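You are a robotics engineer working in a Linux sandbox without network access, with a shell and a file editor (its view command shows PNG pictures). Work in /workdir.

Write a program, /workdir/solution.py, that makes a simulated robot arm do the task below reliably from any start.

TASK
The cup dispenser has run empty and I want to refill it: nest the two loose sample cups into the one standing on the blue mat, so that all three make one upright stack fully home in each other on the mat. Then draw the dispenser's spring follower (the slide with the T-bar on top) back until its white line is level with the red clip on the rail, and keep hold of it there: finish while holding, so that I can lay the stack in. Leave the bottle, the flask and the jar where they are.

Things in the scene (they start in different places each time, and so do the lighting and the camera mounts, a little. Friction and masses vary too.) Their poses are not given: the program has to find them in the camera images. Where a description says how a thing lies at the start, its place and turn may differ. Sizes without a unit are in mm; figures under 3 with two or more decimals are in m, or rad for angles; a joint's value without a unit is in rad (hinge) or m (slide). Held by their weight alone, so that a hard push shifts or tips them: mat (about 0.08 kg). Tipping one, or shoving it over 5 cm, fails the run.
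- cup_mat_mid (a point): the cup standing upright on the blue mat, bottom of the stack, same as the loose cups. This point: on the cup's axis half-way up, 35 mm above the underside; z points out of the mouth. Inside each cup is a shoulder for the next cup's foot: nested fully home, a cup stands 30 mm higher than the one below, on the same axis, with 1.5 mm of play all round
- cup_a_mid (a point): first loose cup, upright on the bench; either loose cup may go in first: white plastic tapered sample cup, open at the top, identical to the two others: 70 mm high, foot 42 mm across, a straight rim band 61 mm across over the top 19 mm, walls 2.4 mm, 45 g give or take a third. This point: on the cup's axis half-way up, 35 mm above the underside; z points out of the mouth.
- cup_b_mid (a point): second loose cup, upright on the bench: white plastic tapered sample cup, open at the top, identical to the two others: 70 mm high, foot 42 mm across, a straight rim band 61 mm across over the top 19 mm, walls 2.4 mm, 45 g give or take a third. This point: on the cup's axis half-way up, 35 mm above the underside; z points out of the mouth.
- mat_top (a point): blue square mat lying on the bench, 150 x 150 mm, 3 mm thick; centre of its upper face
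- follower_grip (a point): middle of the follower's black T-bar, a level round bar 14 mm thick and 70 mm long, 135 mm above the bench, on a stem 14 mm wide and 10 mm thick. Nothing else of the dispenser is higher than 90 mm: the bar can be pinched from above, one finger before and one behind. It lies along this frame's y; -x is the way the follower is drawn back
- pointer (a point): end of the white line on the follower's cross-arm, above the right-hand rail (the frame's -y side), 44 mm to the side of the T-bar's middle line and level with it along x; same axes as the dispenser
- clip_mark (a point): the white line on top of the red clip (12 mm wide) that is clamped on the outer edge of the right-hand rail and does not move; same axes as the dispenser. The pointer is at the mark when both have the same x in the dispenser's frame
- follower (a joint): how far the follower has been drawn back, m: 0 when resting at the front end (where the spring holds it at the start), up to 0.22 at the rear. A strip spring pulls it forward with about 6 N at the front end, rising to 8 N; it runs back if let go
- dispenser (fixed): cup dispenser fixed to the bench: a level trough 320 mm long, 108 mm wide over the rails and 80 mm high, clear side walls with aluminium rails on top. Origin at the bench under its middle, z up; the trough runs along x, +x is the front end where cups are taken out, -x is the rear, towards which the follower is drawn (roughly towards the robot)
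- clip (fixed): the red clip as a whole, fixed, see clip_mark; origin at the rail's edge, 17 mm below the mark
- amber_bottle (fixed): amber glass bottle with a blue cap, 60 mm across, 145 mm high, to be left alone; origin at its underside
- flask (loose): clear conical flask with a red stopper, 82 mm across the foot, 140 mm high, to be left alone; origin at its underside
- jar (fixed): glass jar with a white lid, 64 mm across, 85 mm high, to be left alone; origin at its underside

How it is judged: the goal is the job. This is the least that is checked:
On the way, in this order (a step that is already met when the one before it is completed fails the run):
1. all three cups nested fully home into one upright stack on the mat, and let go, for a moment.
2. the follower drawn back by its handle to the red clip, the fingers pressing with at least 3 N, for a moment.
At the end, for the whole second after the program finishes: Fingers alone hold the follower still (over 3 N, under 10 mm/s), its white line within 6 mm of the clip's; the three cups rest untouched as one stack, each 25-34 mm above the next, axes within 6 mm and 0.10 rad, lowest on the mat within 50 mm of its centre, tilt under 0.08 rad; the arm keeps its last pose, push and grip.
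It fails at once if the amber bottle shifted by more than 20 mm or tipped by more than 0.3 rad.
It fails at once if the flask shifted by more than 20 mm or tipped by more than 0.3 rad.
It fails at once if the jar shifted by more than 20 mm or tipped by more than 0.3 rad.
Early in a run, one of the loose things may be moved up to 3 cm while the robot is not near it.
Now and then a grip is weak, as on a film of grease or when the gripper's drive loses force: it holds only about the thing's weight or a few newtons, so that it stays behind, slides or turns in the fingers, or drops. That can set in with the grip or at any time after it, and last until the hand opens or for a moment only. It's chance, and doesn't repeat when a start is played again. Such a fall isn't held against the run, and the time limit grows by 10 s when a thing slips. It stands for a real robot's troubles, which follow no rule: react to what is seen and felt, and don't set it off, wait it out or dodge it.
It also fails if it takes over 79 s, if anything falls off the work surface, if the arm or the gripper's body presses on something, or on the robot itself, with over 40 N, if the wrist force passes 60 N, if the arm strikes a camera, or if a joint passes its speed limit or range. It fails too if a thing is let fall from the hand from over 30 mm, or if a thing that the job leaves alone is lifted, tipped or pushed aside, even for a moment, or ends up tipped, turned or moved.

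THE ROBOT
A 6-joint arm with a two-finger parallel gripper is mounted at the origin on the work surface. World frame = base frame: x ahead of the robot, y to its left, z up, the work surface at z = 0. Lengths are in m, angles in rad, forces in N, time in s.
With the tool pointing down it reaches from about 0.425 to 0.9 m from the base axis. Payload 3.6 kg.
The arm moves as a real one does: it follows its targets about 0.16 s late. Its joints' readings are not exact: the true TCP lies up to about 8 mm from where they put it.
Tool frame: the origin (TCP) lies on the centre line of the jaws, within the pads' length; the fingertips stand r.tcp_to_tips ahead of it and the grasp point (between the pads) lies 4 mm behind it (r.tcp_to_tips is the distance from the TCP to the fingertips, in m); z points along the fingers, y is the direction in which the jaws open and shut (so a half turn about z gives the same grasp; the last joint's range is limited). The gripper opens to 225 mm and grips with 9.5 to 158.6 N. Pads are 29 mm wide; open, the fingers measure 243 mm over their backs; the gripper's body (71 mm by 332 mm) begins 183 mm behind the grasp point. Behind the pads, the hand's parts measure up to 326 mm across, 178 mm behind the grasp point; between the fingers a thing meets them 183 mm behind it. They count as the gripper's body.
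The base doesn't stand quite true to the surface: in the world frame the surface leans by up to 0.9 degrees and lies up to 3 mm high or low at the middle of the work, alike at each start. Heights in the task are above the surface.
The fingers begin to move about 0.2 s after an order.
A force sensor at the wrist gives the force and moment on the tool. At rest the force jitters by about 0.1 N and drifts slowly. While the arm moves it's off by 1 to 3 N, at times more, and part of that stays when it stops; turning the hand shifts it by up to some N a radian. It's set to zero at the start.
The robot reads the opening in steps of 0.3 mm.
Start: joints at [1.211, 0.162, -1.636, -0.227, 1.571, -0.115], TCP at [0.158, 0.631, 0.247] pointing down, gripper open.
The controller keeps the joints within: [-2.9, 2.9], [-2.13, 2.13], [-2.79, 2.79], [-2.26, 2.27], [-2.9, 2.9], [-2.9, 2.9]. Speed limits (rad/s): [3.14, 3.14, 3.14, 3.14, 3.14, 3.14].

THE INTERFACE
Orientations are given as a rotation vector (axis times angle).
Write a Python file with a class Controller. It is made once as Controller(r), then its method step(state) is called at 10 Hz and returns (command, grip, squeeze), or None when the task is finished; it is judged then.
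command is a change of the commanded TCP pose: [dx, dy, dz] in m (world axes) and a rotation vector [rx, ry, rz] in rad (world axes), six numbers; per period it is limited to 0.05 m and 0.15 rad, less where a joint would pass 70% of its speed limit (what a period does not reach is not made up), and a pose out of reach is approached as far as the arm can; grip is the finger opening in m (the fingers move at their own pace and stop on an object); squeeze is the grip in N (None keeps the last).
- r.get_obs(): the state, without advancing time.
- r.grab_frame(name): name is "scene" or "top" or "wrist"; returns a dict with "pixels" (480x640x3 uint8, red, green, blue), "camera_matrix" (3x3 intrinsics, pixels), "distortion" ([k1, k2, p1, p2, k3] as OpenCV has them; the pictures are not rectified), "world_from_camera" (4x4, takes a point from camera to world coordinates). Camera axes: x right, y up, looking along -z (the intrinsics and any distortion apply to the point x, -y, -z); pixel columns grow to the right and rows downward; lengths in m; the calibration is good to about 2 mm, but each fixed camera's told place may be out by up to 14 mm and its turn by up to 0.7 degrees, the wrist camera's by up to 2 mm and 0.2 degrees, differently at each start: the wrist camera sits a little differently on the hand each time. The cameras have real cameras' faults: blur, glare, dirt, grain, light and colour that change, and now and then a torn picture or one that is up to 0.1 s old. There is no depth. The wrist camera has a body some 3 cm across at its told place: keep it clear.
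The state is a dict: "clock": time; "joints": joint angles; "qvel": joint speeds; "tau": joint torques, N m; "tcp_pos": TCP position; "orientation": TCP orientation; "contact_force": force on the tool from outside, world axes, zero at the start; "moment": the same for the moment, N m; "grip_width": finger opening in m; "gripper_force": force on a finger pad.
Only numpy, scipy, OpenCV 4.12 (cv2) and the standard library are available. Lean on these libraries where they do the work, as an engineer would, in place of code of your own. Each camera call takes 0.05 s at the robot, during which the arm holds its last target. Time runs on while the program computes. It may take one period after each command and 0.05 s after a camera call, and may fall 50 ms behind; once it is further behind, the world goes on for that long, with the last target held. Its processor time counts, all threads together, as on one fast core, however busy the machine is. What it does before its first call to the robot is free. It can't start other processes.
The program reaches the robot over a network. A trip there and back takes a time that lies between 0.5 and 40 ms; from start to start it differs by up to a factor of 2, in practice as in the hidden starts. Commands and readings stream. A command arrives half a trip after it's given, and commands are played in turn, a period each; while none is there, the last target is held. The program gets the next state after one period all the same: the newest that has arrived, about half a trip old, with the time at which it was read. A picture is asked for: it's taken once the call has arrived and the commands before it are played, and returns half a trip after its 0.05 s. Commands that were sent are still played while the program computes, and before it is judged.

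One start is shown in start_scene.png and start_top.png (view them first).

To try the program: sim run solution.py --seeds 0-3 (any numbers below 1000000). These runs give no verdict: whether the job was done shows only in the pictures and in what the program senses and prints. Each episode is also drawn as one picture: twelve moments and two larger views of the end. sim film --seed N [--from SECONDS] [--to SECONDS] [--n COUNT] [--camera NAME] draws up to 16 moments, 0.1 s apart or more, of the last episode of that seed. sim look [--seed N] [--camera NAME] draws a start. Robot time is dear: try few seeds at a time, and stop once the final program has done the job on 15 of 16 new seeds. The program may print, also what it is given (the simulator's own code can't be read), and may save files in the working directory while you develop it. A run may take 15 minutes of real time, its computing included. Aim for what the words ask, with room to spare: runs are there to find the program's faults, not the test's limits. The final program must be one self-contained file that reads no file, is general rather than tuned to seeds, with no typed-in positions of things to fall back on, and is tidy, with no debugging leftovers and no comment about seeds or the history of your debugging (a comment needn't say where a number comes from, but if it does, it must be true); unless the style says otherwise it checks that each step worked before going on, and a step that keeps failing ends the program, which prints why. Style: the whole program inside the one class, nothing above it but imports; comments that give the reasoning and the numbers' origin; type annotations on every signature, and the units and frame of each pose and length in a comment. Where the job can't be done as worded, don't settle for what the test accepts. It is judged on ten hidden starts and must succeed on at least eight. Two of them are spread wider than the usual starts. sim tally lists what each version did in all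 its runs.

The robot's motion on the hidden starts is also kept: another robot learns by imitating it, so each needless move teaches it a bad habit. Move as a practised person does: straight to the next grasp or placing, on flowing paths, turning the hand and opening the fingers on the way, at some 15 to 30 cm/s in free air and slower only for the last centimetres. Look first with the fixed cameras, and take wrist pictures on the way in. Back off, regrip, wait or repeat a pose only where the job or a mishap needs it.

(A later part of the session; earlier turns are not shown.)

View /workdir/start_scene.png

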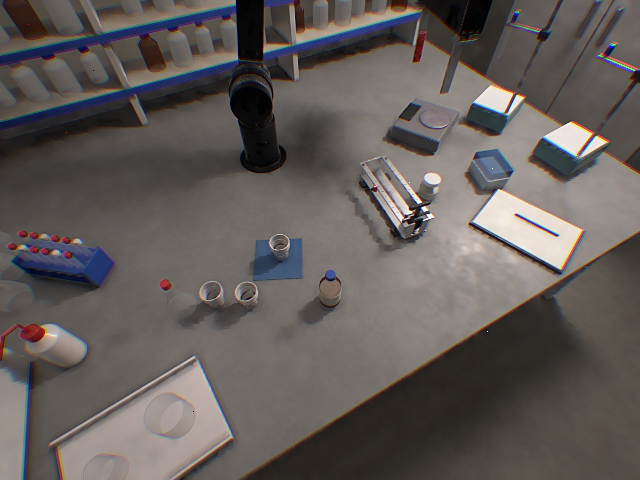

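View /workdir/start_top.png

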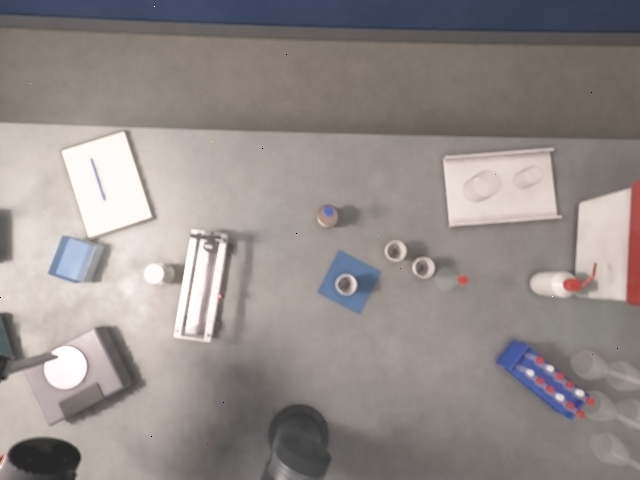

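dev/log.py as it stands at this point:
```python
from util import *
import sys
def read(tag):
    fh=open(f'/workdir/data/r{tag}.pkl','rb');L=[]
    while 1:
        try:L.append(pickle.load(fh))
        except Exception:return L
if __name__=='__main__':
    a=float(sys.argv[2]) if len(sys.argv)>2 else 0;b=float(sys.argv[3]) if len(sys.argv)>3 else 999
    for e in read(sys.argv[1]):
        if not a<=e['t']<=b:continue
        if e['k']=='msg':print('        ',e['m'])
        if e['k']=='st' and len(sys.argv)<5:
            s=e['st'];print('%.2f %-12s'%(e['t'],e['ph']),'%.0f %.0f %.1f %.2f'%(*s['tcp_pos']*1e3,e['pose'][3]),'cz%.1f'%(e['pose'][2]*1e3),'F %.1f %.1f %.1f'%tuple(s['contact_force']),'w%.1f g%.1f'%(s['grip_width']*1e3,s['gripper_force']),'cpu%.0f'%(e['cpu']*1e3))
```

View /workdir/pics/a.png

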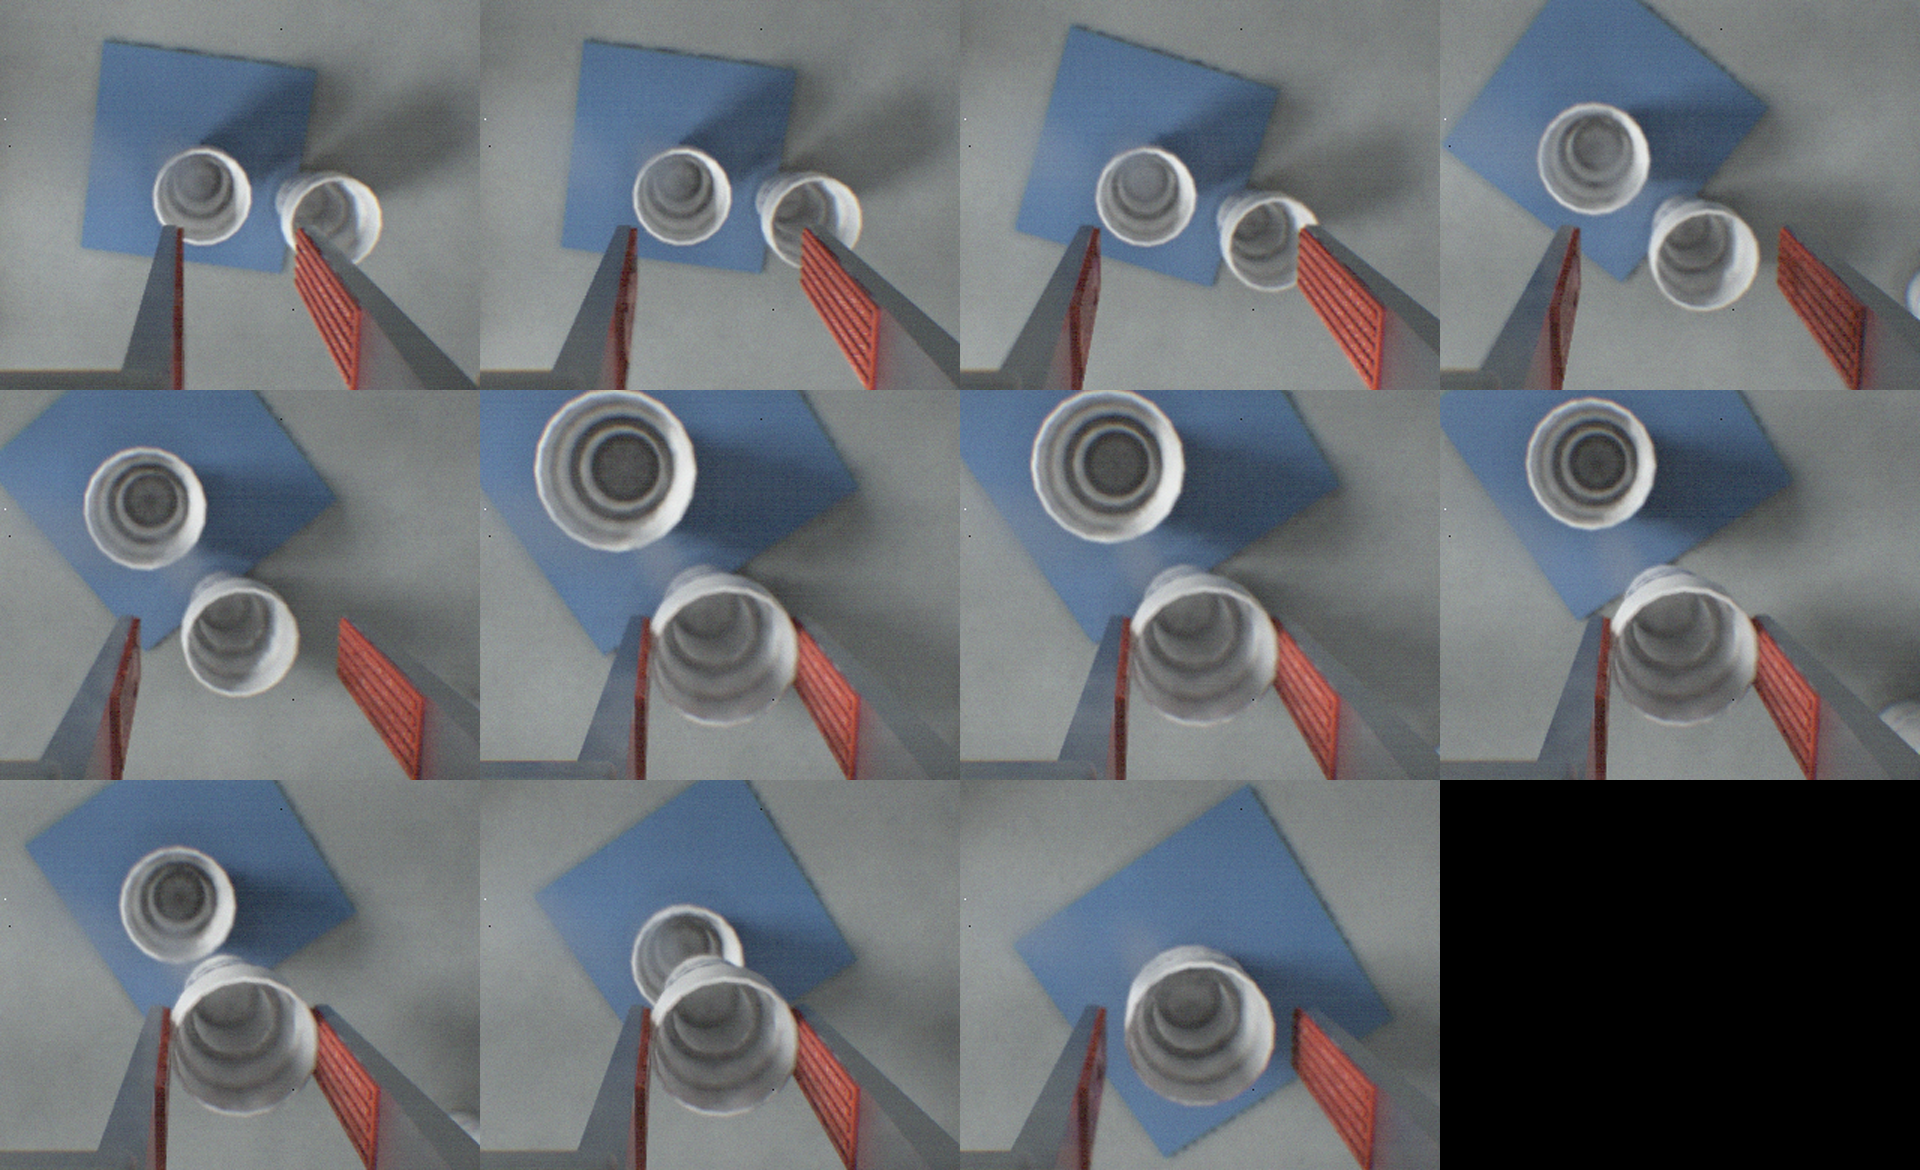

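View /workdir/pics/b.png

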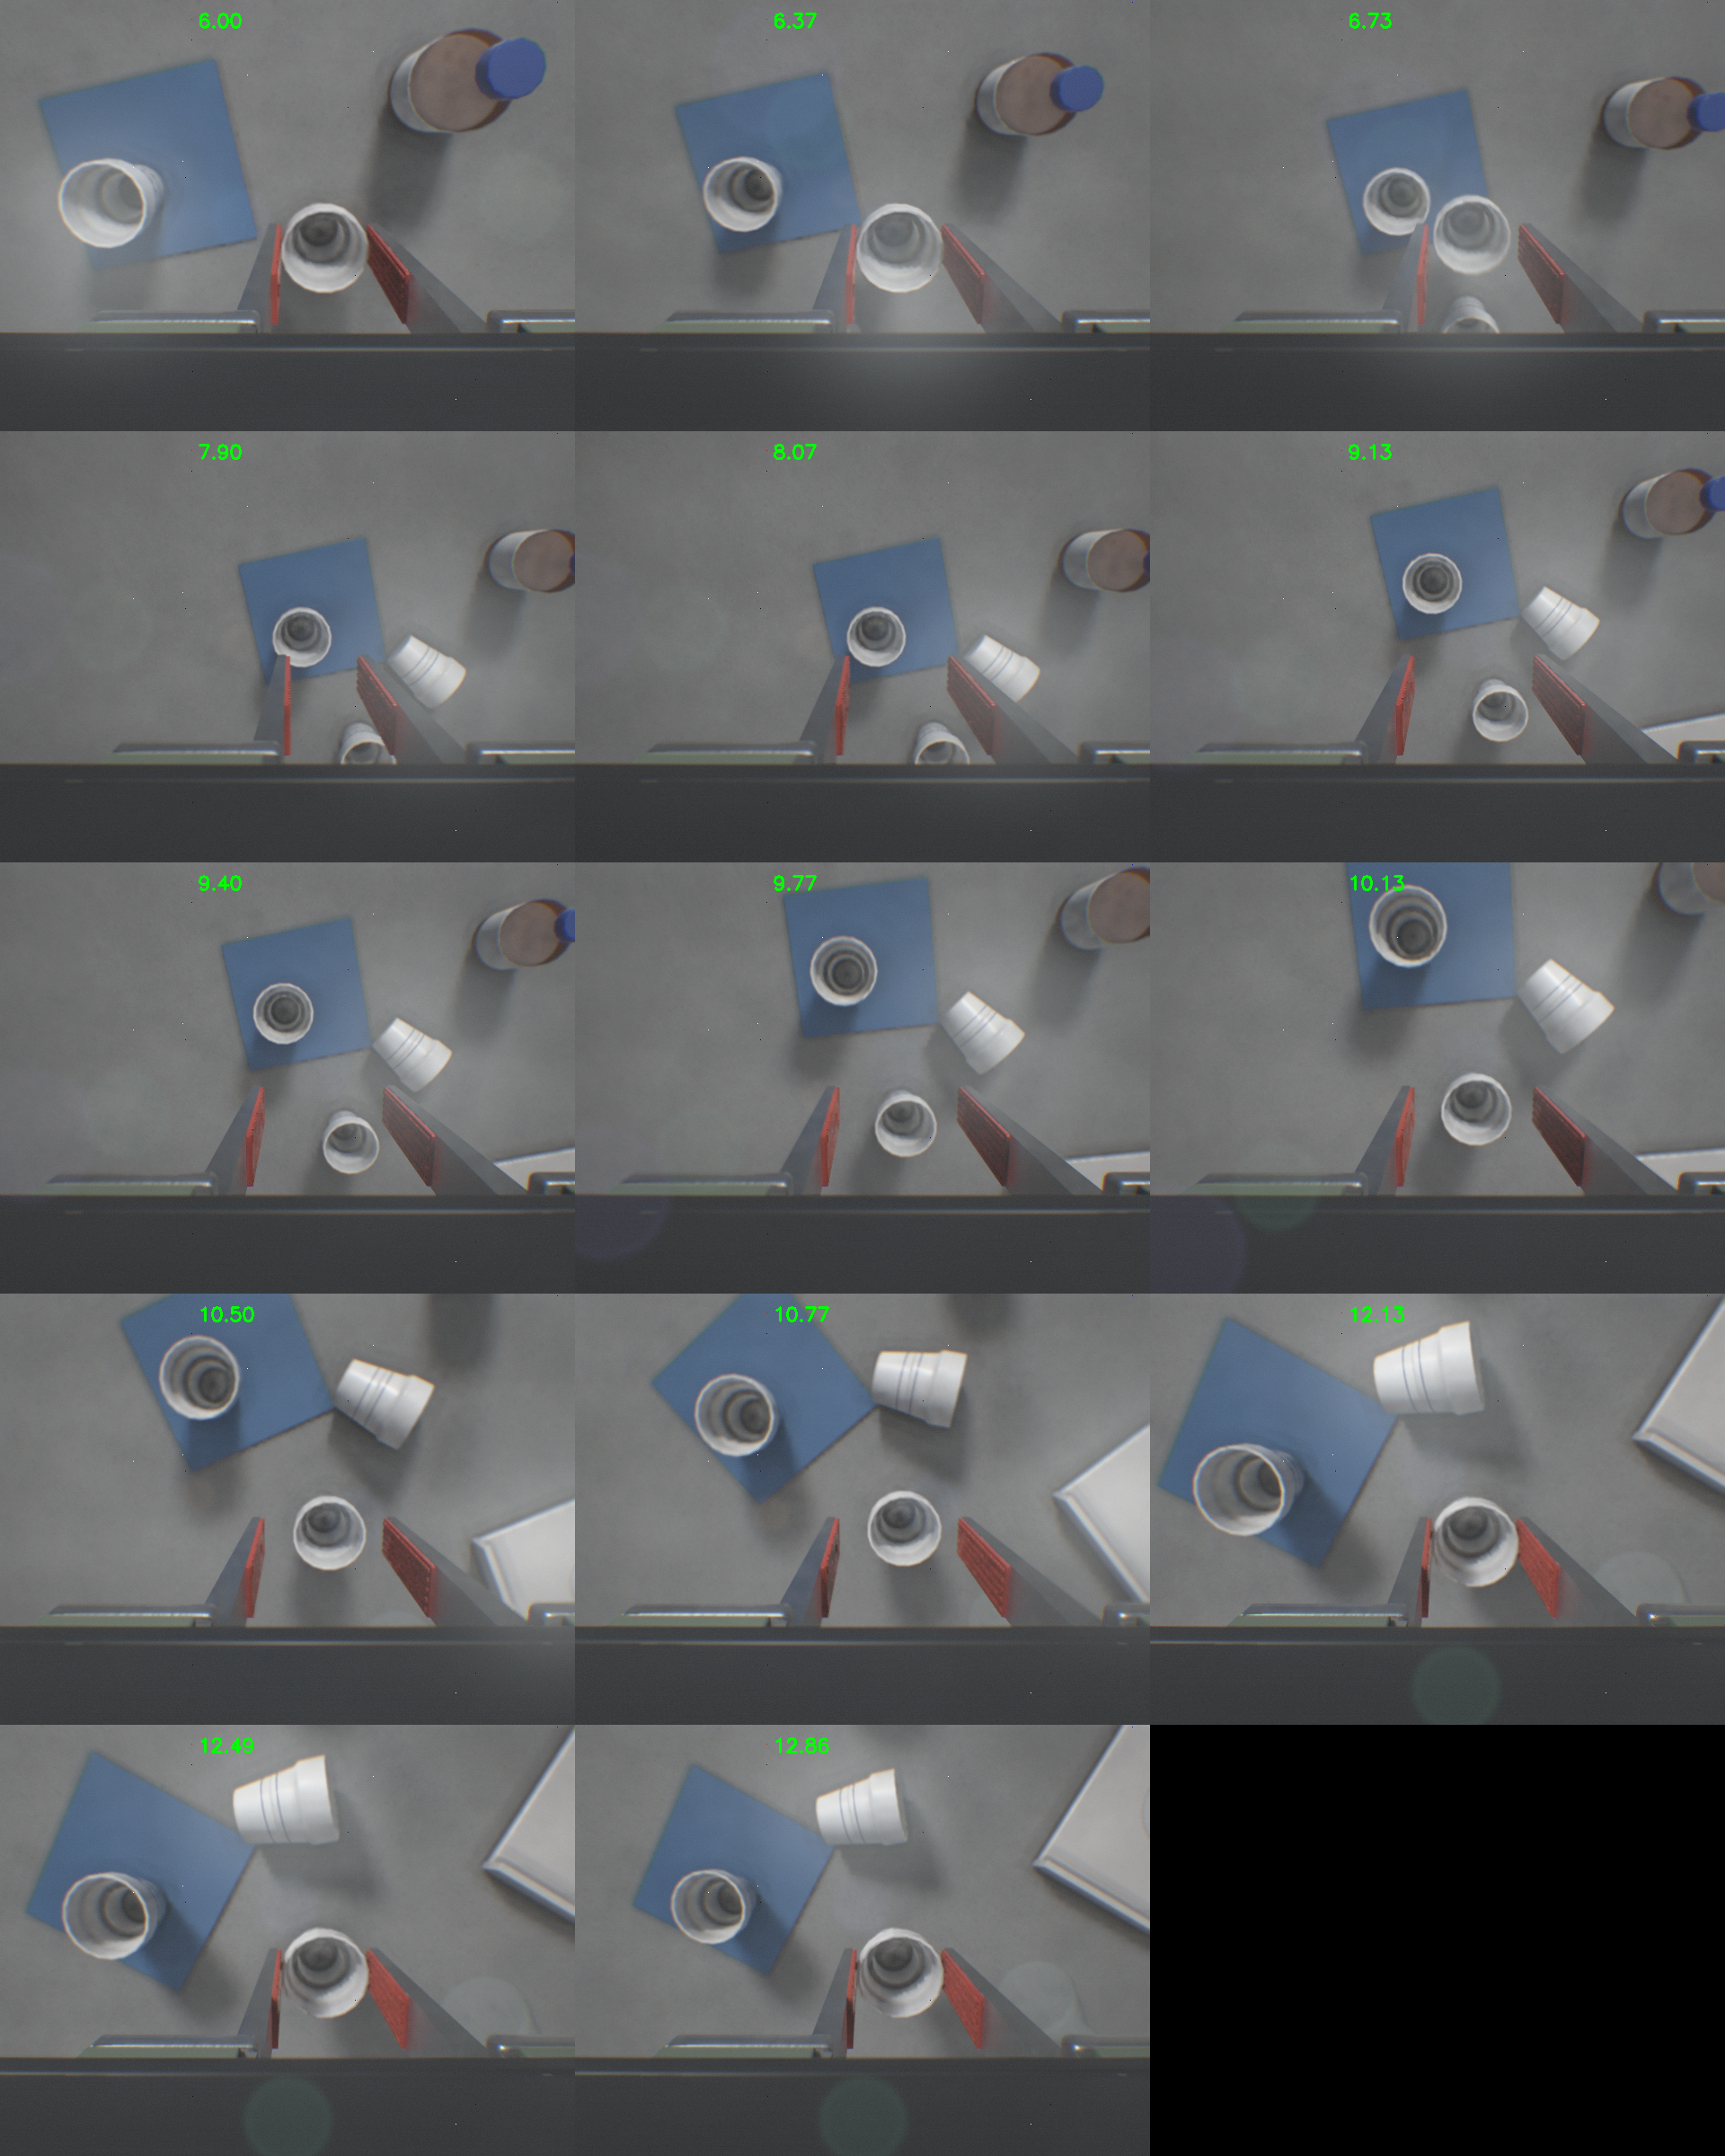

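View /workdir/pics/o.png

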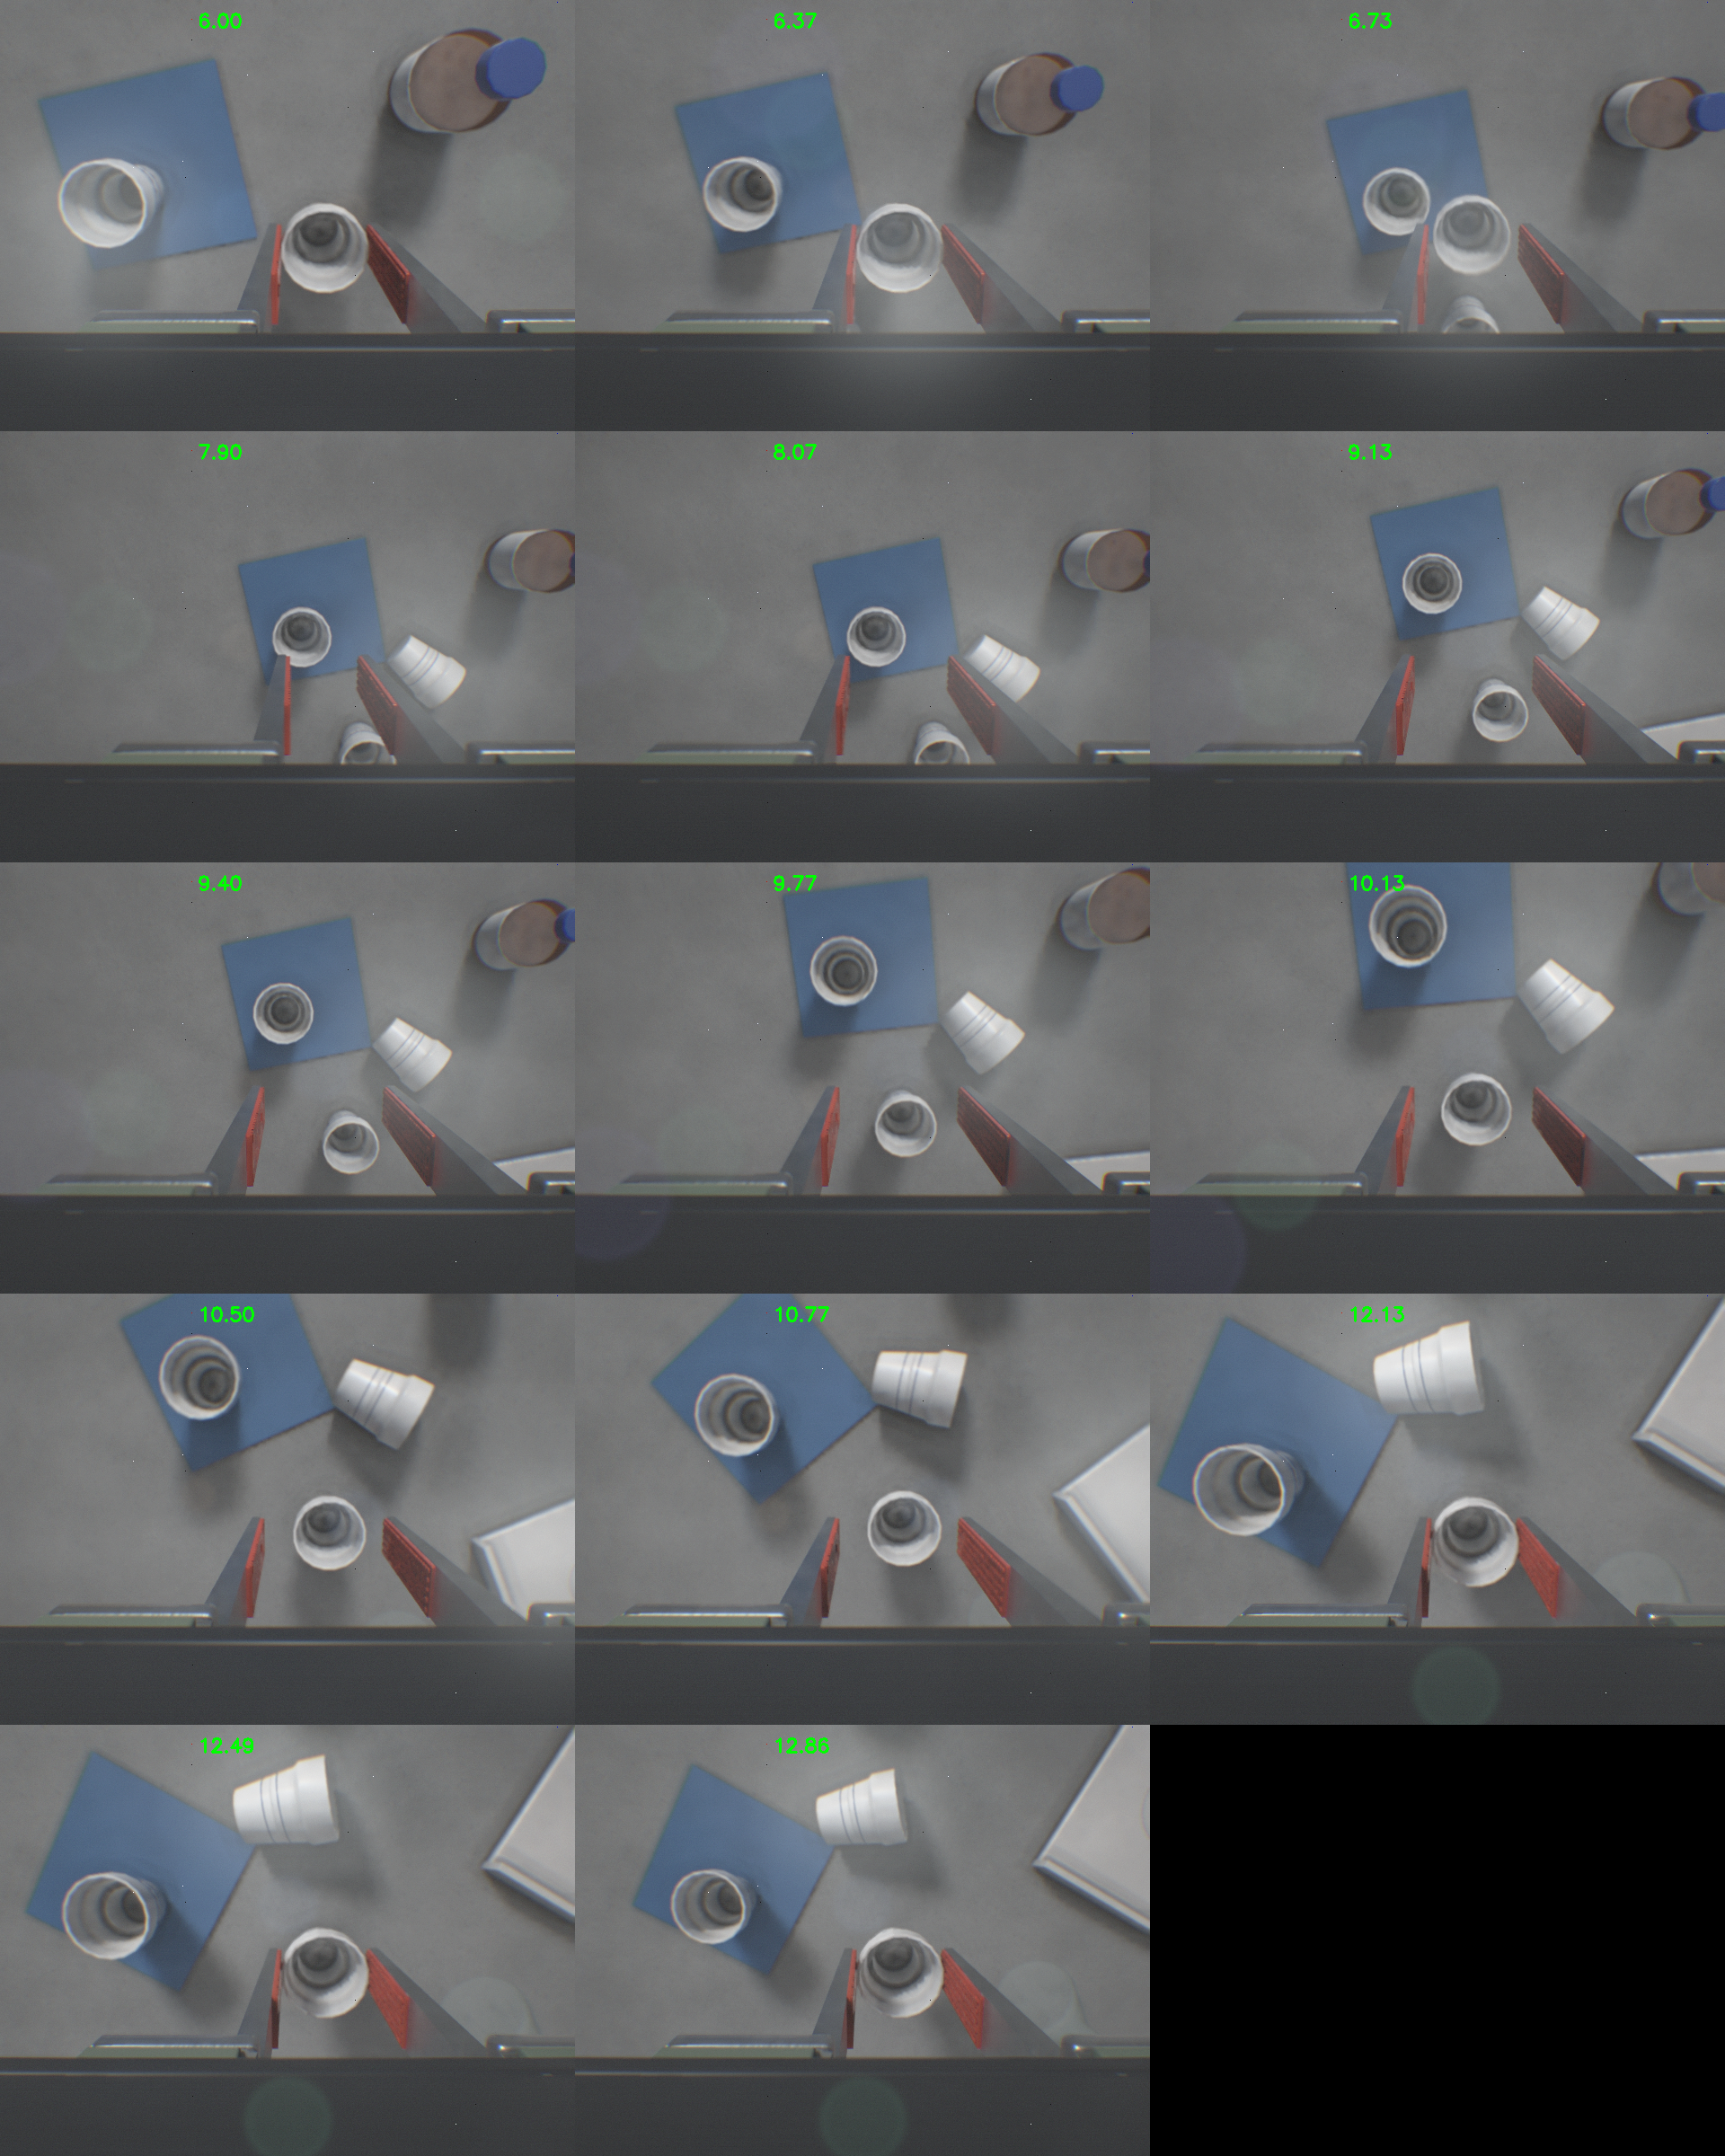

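```bash
cd /workdir; python3 dev/log.py 49145 28.5 32 | cut -c1-190 | sed 's/namespace.*sightings/../'; python3 dev/log.py 49331 13.5 16.4 m; cat > dev/kin.py <<'E'
from log import *
from scipy.optimize import least_squares
S=[e['st'] for t in('49145','49331','45556') for e in read(t) if e['k']=='st']
q=np.array([s['joints'] for s in S]);p=np.array([s['tcp_pos'] for s in S])
from scipy.spatial.transform import Rotation as R
z=np.array([R.from_rotvec(s['orientation']).as_matrix()[:,2] for s in S])
c,s_=np.cos(q[:,0]),np.sin(q[:,0]);r=p[:,0]*c+p[:,1]*s_;lat=-p[:,0]*s_+p[:,1]*c
print('lat',lat.mean(),lat.std(), 'q',q.min(0),q.max(0))
a=q[:,1];b=q[:,1]-q[:,2];w=b+q[:,3]
A=np.c_[np.ones_like(a),np.sin(a),np.cos(a),np.sin(b),np.cos(b)]
for y in(r,p[:,2]):
    x,res,*_=np.linalg.lstsq(A,y,rcond=None);print(x,np.sqrt(res/len(y)))
E
python3 dev/kin.py; sim film --seed 6 --from 3 --to 6 --n 4 --camera scene
```

```text
28.52 draw         499 275 117.1 -1.39 cz119.8 F 6.8 10.7 -1.7 w13.4 g17.0 cpu0
28.62 draw         496 274 117.1 -1.39 cz119.8 F 7.1 10.5 -1.0 w13.4 g17.0 cpu0
         disp True ..=4, reach=np.float64(0.14700000000000002), gap=np.float64(-0.0015))
28.72 draw         495 274 117.1 -1.39 cz119.8 F 7.0 10.7 -0.9 w13.4 g17.0 cpu12
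         disp True ..=4, reach=np.float64(0.14700000000000002), gap=np.float64(-0.002))
28.88 draw         494 274 117.0 -1.39 cz119.8 F 7.1 10.8 -0.8 w13.4 g17.0 cpu8
29.04 draw         494 274 117.1 -1.39 cz119.8 F 7.3 10.7 -0.7 w13.4 g17.0 cpu0
29.14 draw         494 274 117.0 -1.39 cz119.8 F 7.4 10.8 -0.8 w13.4 g17.0 cpu1
29.24 draw         494 274 117.0 -1.39 cz119.8 F 7.0 10.7 -0.8 w13.4 g17.0 cpu0
         disp True ..=4, reach=np.float64(0.14700000000000002), gap=np.float64(-0.002))
29.34 draw         494 274 117.1 -1.39 cz119.8 F 7.2 10.8 -0.5 w13.4 g17.0 cpu13
         disp True ..=4, reach=np.float64(0.14700000000000002), gap=np.float64(-0.002))
29.50 draw         494 274 117.0 -1.39 cz119.8 F 7.0 10.7 -0.7 w13.4 g17.0 cpu12
         disp True ..=4, reach=np.float64(0.14700000000000002), gap=np.float64(-0.002))
29.67 draw         494 274 117.1 -1.39 cz119.8 F 7.2 10.8 -0.8 w13.4 g17.0 cpu11
         disp True ..=4, reach=np.float64(0.14700000000000002), gap=np.float64(-0.002))
29.83 draw         494 274 117.1 -1.39 cz119.8 F 7.0 10.9 -0.8 w13.4 g17.0 cpu12
         disp True ..=4, reach=np.float64(0.14700000000000002), gap=np.float64(-0.002))
30.00 draw         494 274 117.0 -1.39 cz119.8 F 7.1 10.7 -0.8 w13.4 g17.0 cpu10
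         disp True ..=4, reach=np.float64(0.14700000000000002), gap=np.float64(-0.002))
30.17 draw         494 274 117.0 -1.39 cz119.8 F 7.1 10.7 -0.7 w13.4 g17.0 cpu9
         disp True ..=4, reach=np.float64(0.14700000000000002), gap=np.float64(-0.002))
30.32 draw         494 274 117.1 -1.39 cz119.8 F 7.0 10.8 -0.7 w13.4 g17.0 cpu11
         disp True ..=4, reach=np.float64(0.14700000000000002), gap=np.float64(-0.002))
30.49 draw         494 274 117.0 -1.39 cz119.8 F 7.1 10.8 -0.7 w13.4 g17.0 cpu13
         disp True ..=4, reach=np.float64(0.14700000000000002), gap=np.float64(-0.002))
30.65 draw         494 274 117.0 -1.39 cz119.8 F 7.2 10.8 -0.8 w13.4 g17.0 cpu10
         disp True ..=4, reach=np.float64(0.14700000000000002), gap=np.float64(-0.002))
30.82 draw         494 274 117.0 -1.39 cz119.8 F 7.2 10.9 -0.7 w13.4 g17.0 cpu10
         disp True ..=4, reach=np.float64(0.14700000000000002), gap=np.float64(-0.002))
30.98 draw         494 274 117.1 -1.39 cz119.8 F 7.2 10.7 -0.9 w13.4 g17.0 cpu12
         disp True ..=4, reach=np.float64(0.14700000000000002), gap=np.float64(-0.002))
31.14 draw         494 274 117.0 -1.39 cz119.8 F 7.8 7.2 -0.5 w13.4 g17.0 cpu12
         disp True ..=4, reach=np.float64(0.14700000000000002), gap=np.float64(-0.002))
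31.31 draw         494 274 117.0 -1.39 cz119.8 F 8.0 6.1 -0.6 w13.4 g17.0 cpu12
         disp True ..=4, reach=np.float64(0.14700000000000002), gap=np.float64(-0.002))
31.47 draw         494 274 117.0 -1.39 cz119.8 F 8.0 5.5 -0.5 w13.4 g17.0 cpu11
         disp True ..=4, reach=np.float64(0.14700000000000002), gap=np.float64(-0.002))
31.63 draw         494 274 117.0 -1.39 cz119.8 F 8.1 5.0 -0.1 w13.4 g17.0 cpu10
         disp True ..=4, reach=np.float64(0.14700000000000002), gap=np.float64(-0.002))
31.80 draw         494 274 117.0 -1.39 cz119.8 F 8.3 4.9 -0.4 w13.4 g17.0 cpu9
         disp True ..=4, reach=np.float64(0.14700000000000002), gap=np.float64(-0.002))
31.97 draw         494 274 117.0 -1.39 cz119.8 F 8.4 4.8 -0.3 w13.4 g17.0 cpu13
         rim [565.2 -70.9 104. ] -> [568.1 -63.3 101.9]
         rim [565.2 -70.9 104. ] -> [568.1 -63.3 101.9]
         rim [565.2 -70.9 104. ] -> [567.9 -63.3 102.5]
         rim [565.2 -70.9 104. ] -> [568.  -63.4 102.2]
         rim [565.2 -70.9 104. ] -> [567.9 -63.4 101.8]
         rim [565.2 -70.9 104. ] -> [568.  -63.2 102.3]
         rim [565.2 -70.9 104. ] -> [567.9 -63.2 102. ]
         rim [565.2 -70.9 104. ] -> [567.8 -63.1 102.5]
         rim [565.2 -70.9 104. ] -> [567.5 -62.8 101.9]
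lat 0.07483007430394095 0.0003148490753149761 q [-0.8342 -0.3258 -2.4881 -0.8757  1.5684 -2.0986] [ 1.2107  0.4749 -1.6363 -0.2264  1.5762  2.0692]
[ 0.2219  0.4296 -0.0015  0.3633 -0.0095] [0.0015]
[-0.112   0.0002  0.4285  0.0119  0.3385] [0.001]
picture: /workdir/pics/part_0_6.png
```

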